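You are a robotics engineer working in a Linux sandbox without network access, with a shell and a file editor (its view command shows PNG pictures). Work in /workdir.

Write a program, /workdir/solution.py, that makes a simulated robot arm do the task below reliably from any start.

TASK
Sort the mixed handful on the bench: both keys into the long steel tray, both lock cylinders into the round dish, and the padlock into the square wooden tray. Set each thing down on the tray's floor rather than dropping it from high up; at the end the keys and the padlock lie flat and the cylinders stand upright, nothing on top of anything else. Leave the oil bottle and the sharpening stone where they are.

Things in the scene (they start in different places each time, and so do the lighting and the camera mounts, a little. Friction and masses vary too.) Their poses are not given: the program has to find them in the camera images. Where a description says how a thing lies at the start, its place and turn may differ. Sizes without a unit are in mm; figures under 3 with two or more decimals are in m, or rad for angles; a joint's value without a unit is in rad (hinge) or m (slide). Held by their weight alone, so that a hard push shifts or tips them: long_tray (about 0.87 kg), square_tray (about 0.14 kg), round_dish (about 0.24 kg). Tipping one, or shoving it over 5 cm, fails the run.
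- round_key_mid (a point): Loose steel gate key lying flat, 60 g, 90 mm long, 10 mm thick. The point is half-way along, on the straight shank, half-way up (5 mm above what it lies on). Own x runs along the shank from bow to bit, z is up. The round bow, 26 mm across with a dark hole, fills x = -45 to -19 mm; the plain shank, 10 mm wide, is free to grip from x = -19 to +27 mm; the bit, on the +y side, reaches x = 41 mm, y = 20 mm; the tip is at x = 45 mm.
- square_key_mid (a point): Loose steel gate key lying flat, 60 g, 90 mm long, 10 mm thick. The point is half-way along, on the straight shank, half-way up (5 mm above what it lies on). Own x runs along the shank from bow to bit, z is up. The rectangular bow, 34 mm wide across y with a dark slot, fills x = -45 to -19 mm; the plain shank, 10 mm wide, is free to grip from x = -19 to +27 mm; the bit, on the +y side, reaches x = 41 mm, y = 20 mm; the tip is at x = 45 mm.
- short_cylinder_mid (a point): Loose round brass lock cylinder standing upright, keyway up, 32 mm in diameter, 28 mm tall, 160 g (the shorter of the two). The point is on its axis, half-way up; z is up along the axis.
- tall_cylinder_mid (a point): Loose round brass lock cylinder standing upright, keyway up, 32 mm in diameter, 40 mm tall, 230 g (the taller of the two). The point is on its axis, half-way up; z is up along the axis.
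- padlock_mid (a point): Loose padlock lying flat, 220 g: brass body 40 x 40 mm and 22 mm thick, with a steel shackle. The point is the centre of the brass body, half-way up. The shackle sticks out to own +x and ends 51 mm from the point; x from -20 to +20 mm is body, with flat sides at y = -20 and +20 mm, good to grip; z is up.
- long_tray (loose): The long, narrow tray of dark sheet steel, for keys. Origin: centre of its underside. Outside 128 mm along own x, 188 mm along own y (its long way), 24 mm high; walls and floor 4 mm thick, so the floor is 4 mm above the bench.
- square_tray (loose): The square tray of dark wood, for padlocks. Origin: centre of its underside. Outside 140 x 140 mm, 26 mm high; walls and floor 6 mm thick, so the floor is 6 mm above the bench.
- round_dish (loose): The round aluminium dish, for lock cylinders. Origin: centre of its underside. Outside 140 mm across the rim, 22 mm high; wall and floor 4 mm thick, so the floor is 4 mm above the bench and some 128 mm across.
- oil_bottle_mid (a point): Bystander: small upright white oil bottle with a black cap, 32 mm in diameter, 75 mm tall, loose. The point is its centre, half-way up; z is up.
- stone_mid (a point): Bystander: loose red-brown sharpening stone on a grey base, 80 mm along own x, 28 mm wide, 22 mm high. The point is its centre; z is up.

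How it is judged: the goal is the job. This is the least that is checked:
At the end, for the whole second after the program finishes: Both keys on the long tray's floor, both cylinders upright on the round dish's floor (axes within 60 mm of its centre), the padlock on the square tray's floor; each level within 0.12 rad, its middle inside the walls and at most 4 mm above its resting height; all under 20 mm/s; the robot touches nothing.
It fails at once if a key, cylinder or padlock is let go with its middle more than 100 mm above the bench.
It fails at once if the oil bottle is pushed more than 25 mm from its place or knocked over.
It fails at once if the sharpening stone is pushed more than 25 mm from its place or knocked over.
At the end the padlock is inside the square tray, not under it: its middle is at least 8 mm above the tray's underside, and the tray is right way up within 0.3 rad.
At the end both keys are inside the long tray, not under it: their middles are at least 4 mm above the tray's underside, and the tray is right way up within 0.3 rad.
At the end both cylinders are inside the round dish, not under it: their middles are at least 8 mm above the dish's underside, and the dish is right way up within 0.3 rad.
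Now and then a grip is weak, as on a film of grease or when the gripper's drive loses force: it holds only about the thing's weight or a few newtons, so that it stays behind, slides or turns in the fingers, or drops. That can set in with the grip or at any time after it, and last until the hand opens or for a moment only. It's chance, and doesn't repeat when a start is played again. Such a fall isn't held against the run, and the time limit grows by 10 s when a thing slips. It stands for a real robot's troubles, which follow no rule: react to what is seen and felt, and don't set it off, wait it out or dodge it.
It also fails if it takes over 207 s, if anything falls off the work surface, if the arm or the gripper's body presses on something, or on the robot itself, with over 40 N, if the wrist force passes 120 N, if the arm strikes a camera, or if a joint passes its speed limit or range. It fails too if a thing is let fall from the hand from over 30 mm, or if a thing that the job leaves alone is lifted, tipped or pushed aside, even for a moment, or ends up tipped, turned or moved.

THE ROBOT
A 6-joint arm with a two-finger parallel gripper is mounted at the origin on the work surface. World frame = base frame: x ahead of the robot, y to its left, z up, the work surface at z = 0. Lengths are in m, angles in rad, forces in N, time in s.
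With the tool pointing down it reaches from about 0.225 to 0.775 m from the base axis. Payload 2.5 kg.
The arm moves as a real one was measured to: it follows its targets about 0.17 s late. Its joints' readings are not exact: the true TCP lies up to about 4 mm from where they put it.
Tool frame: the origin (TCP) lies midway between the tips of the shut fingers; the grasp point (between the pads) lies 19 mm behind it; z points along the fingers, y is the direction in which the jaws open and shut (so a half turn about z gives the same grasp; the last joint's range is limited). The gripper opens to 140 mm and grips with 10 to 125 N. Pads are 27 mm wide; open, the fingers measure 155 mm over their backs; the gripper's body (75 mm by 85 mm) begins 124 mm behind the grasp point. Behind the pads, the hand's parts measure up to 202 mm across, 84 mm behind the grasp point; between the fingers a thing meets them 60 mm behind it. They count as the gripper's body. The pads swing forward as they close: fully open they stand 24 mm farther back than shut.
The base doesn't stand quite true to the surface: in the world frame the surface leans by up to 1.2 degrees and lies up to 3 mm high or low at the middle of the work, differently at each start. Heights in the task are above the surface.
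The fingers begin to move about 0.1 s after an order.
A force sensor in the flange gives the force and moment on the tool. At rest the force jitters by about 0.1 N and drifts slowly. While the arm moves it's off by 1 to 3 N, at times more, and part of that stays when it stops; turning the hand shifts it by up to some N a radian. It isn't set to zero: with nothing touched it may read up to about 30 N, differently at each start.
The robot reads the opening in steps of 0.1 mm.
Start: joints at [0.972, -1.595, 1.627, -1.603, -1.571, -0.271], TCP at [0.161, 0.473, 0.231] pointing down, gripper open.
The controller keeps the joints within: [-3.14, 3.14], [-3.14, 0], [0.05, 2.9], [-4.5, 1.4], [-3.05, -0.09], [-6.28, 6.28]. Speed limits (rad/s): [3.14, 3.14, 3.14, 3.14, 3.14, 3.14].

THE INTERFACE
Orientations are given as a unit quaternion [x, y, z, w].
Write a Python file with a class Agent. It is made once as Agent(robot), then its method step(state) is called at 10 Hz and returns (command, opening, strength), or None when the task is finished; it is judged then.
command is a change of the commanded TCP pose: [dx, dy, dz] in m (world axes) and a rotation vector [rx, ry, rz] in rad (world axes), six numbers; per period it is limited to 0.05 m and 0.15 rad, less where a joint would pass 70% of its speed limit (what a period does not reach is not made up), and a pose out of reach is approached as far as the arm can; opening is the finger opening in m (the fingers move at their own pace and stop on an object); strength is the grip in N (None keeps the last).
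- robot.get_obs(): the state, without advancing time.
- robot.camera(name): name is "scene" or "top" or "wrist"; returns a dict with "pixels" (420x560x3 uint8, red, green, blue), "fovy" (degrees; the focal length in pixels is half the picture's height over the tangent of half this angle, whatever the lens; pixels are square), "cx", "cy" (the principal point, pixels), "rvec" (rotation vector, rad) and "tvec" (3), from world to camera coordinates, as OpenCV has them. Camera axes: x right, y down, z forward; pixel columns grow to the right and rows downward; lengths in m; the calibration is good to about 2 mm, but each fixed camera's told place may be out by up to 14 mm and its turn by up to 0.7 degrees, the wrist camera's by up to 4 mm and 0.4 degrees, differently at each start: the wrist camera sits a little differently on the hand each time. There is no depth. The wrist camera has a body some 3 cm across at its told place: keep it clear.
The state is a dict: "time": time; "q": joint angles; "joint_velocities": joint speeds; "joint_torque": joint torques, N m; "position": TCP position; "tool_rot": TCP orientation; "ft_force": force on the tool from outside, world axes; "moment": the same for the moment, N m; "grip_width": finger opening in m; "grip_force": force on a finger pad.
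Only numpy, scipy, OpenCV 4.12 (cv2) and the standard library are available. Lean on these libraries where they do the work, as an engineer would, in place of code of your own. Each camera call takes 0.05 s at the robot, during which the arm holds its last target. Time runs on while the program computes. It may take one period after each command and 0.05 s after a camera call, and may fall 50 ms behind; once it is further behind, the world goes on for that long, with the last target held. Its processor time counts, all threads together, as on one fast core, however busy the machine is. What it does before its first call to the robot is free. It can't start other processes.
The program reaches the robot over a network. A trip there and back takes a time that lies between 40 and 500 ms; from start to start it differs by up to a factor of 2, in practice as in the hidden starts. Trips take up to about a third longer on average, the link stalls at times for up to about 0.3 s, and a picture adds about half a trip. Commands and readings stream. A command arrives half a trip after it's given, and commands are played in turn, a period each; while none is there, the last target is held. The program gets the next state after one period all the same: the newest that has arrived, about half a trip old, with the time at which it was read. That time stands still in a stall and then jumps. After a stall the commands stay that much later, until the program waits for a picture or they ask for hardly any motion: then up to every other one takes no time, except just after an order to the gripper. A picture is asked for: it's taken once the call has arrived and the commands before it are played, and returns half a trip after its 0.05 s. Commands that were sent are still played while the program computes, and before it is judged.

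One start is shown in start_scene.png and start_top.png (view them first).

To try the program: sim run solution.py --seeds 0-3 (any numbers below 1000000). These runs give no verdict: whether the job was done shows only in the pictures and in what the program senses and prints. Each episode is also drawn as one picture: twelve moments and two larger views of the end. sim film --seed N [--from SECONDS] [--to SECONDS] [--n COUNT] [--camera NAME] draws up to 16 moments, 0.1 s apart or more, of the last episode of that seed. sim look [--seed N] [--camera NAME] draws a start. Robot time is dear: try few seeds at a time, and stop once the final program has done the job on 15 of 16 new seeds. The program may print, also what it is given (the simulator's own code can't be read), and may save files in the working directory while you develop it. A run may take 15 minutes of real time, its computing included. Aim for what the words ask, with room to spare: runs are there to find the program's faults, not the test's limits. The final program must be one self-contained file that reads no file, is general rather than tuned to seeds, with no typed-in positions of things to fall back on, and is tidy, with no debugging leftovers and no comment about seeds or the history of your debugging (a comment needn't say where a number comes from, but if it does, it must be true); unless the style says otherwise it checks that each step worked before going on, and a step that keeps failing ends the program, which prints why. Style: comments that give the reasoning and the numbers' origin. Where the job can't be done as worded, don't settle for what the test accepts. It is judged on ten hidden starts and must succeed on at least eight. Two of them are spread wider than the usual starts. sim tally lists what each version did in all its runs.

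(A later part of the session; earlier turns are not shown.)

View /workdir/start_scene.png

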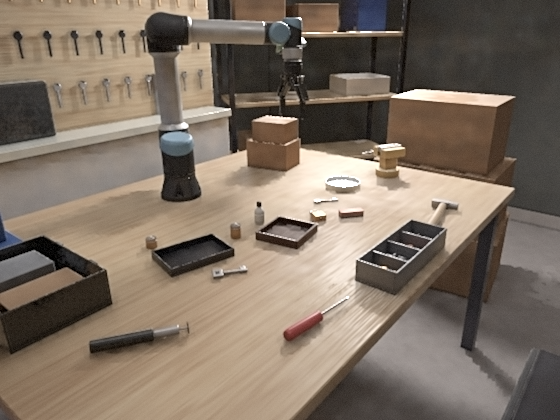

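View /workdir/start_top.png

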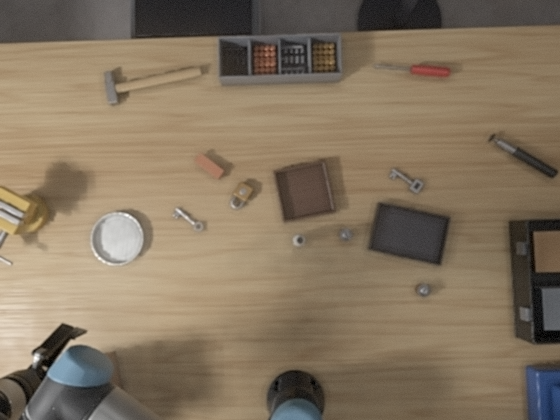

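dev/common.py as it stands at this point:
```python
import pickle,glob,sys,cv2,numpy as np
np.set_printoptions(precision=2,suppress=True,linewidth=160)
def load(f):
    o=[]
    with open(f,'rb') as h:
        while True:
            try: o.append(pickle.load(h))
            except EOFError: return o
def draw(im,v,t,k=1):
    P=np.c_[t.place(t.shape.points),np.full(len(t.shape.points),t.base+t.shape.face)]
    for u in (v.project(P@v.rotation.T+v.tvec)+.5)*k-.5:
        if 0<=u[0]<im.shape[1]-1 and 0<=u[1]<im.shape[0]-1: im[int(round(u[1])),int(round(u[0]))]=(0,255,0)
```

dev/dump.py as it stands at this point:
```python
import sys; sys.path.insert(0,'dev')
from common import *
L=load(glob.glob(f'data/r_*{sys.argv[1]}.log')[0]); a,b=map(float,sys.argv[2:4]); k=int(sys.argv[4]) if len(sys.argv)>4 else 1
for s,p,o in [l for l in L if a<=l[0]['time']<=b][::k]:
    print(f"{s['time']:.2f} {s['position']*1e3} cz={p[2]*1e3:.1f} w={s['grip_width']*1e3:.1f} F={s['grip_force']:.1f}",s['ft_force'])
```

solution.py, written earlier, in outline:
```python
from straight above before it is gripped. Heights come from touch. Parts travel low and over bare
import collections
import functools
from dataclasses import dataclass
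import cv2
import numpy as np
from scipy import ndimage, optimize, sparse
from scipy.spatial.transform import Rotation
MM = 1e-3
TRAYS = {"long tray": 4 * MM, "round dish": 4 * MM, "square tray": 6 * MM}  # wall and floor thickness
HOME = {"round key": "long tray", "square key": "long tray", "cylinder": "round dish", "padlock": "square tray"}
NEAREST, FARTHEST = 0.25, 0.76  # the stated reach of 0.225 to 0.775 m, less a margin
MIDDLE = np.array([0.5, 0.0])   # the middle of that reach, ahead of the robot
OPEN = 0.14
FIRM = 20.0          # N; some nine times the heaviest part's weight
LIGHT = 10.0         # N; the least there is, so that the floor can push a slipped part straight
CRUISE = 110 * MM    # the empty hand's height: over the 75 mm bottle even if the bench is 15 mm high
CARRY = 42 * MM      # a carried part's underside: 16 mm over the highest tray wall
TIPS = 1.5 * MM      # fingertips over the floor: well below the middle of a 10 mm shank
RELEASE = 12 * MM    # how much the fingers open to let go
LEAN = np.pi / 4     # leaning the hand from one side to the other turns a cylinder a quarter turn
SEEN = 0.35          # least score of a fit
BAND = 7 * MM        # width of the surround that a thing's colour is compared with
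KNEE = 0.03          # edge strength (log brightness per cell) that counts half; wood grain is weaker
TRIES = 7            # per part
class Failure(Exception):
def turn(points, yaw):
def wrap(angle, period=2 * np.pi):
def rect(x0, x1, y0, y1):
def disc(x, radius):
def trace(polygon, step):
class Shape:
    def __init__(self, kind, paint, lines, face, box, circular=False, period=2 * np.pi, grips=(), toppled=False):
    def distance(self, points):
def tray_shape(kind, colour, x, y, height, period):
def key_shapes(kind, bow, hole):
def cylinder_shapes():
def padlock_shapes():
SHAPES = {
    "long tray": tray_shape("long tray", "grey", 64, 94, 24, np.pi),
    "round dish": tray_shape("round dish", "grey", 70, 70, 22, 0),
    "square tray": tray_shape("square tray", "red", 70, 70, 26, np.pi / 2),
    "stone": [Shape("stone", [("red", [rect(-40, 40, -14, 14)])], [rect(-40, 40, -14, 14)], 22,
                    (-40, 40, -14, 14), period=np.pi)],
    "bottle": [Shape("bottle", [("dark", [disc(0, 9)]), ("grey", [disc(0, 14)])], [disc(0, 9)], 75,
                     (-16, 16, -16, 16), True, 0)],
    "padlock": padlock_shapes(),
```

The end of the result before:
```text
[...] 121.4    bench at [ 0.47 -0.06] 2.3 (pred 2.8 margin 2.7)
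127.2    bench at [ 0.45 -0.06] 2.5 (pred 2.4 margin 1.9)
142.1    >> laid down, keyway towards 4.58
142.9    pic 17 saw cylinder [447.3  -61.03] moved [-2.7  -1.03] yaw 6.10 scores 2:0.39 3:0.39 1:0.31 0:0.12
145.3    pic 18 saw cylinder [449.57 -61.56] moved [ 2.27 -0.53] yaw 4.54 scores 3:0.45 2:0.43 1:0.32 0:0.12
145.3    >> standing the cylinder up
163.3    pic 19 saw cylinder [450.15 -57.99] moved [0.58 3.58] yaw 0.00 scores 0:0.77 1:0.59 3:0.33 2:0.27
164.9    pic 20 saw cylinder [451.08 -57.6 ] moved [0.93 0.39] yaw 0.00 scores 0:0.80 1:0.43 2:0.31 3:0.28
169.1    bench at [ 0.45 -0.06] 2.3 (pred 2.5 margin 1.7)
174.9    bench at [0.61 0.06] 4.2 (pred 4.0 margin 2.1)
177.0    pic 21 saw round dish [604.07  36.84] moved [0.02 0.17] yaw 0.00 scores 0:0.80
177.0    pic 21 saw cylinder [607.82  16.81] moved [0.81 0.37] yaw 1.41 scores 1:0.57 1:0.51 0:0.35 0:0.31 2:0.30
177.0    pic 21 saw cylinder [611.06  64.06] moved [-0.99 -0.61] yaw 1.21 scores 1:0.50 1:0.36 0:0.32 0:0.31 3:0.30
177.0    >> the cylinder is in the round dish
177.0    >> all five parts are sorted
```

```bash
cd /workdir; cat >> dev/common.py <<'E'
sys.path.insert(0,'/workdir')
import solution as S
from solution import *
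def views(tag):
    P=load(glob.glob(f'data/r_*{tag}.pics')[0]); V=[View(c) for n,c,s in P]
    m=Mount(V[:5],dict(position=np.array([.5,-.48,.38]),tool_rot=Rotation.from_euler('ZYX',[np.pi/2,0,np.pi]).as_quat()))
    for v,p in zip(V,P):
        v.prepare(m)
        for i in range(3): v.channels['bgr'[i]]=p[1]['pixels'][...,2-i].astype(np.float32)
    return V
def ortho(v,xy,z,half=0.04,pitch=0.00025,chan=None):
    p=Patch(v,np.array(xy),half,z,pitch)
    if chan: return cv2.applyColorMap(np.clip(p.channel(chan[0])*chan[1]*255+chan[2],0,255).astype(np.uint8),cv2.COLORMAP_TURBO)
    return np.dstack([p.channel(c) for c in 'bgr']).astype(np.uint8)
E
cat > dev/t4.py <<'E'
import sys; sys.path.insert(0,'dev')
from common import *
A,B=views('20932'),views('20933')
L=[(A[10],(.412,.083)),(A[18],(.4496,-.0615)),(B[10],(.2993,.162)),(B[16],(.4,-.16)),(B[9],(.302,.16))]
cv2.imwrite('m1.png',np.vstack([np.hstack([ortho(v,xy,0.02,chan=c) for v,xy in L]) for c in (None,('warm',1,25),('yellow',2,100),('brass',1,0))]))
E
python3 dev/t4.py; python3 dev/dump.py 20932 81 100 4; sim film --seed 0 --from 82 --to 99 --n 12 --camera scene
```

View /workdir/m1.png

```text
81.09 [390.34  59.94 106.96] cz=113.7 w=44.3 F=0.0 [-0.27  5.66 -9.26]
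82.24 [401.4  -14.12 113.66] cz=113.7 w=140.0 F=0.0 [ 0.53  6.26 -9.14]
82.66 [400.52  -9.17 113.44] cz=113.7 w=65.6 F=0.0 [ 0.11  5.14 -9.86]
83.07 [397.02  11.62 112.93] cz=113.7 w=52.0 F=0.0 [ -0.18   5.06 -10.88]
83.42 [393.97  31.17 112.94] cz=113.7 w=52.0 F=0.0 [  0.54   4.89 -12.56]
83.86 [391.24  51.26 113.31] cz=92.1 w=52.0 F=0.0 [ -0.12   4.23 -13.33]
84.23 [391.22  53.63 106.62] cz=49.0 w=52.0 F=0.0 [  0.71   3.8  -12.71]
84.66 [391.34  53.7   67.66] cz=18.1 w=52.0 F=0.0 [  1.19   2.81 -12.75]
85.04 [391.22  53.65  29.16] cz=16.7 w=52.0 F=0.0 [  0.72   2.86 -13.  ]
85.46 [391.14  53.61  16.9 ] cz=16.5 w=52.0 F=0.0 [  0.31   3.73 -12.61]
85.79 [391.16  53.62  16.73] cz=15.6 w=52.0 F=0.0 [  0.51   3.56 -13.02]
86.14 [391.17  53.63  16.26] cz=15.1 w=52.0 F=0.0 [  0.43   3.64 -13.19]
86.65 [391.16  53.62  15.41] cz=14.5 w=52.0 F=0.0 [  0.87   3.59 -12.92]
87.02 [391.16  53.63  15.02] cz=13.9 w=52.0 F=0.0 [  0.44   3.77 -13.13]
87.47 [391.16  53.62  14.1 ] cz=13.1 w=52.0 F=0.0 [  0.16   3.86 -13.54]
87.84 [391.16  53.62  13.43] cz=12.3 w=52.0 F=0.0 [  0.32   3.21 -13.25]
88.26 [391.16  53.62  12.58] cz=11.5 w=52.0 F=0.0 [  0.55   3.3  -13.17]
88.64 [391.16  53.62  11.84] cz=10.7 w=52.0 F=0.0 [ -0.     3.53 -13.23]
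89.03 [391.16  53.62  11.07] cz=10.0 w=52.0 F=0.0 [  0.03   3.57 -12.51]
89.47 [391.23  53.6   10.37] cz=9.3 w=52.0 F=0.9 [ -0.68   3.91 -11.26]
89.82 [391.37  53.57  10.01] cz=13.6 w=52.0 F=3.9 [-3.23  5.99 -5.35]
90.26 [391.16  53.63  10.84] cz=14.7 w=52.0 F=0.0 [  0.31   3.9  -13.54]
90.66 [391.18  53.63  14.57] cz=14.7 w=33.8 F=0.0 [ -0.2    3.61 -14.3 ]
91.04 [391.2   53.62  14.69] cz=28.7 w=30.4 F=22.5 [ -0.43   3.7  -14.05]
91.47 [390.97  53.62  18.28] cz=30.7 w=30.4 F=21.9 [  0.44   3.34 -14.84]
91.85 [391.03  53.7   30.03] cz=30.7 w=30.4 F=21.9 [  0.41   3.35 -15.41]
92.13 [390.58  53.39  29.98] cz=30.7 w=30.4 F=21.9 [ -0.13   4.43 -14.44]
92.64 [390.69  53.46  30.09] cz=30.7 w=30.4 F=21.9 [ -0.15   5.02 -12.89]
93.03 [390.49  53.46  29.76] cz=30.7 w=30.4 F=21.9 [ -0.3    6.56 -11.02]
93.45 [390.5   53.63  29.82] cz=30.7 w=30.4 F=21.9 [ -0.7    6.36 -10.25]
93.86 [390.61  53.74  30.02] cz=30.7 w=30.4 F=21.9 [-0.02  5.96 -8.27]
94.26 [390.87  53.63  30.25] cz=17.7 w=30.4 F=21.9 [-0.11  5.08 -6.61]
94.63 [391.2   53.5   28.09] cz=17.7 w=30.4 F=21.9 [ 0.51  4.68 -6.88]
95.05 [391.11  53.61  17.87] cz=17.4 w=30.4 F=21.9 [ 0.18  4.76 -6.46]
95.47 [391.13  53.6   17.59] cz=16.5 w=30.4 F=21.9 [-0.07  4.51 -6.71]
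95.81 [391.13  53.6   17.02] cz=15.9 w=30.4 F=21.9 [ 0.16  4.37 -6.7 ]
96.26 [391.09  53.86  16.46] cz=17.0 w=30.4 F=22.3 [-1.46  4.67  2.17]
96.66 [391.17  53.62  16.92] cz=19.3 w=52.0 F=0.0 [-0.41  4.51 -5.52]
97.07 [391.13  53.65  17.06] cz=73.2 w=52.0 F=0.0 [-0.63  4.57 -6.02]
97.45 [391.18  53.59  40.51] cz=110.7 w=52.0 F=0.0 [ 0.58  4.51 -6.47]
97.84 [391.44  53.43  98.33] cz=110.7 w=52.0 F=0.0 [ 0.48  4.23 -5.97]
98.25 [391.12  53.56 110.32] cz=110.7 w=52.0 F=0.0 [ 0.78  4.34 -6.39]
98.64 [390.79  53.73 110.19] cz=110.7 w=52.0 F=0.0 [ 0.71  5.17 -6.91]
99.05 [390.69  53.66 110.04] cz=110.7 w=52.0 F=0.0 [ 0.39  4.61 -7.8 ]
99.47 [390.93  53.76 110.43] cz=168.8 w=52.0 F=0.0 [-0.19  5.83 -9.58]
99.83 [389.21  60.15 126.17] cz=203.6 w=107.7 F=0.0 [  0.01   5.05 -10.69]
picture: /workdir/pics/part_4_0.png
```

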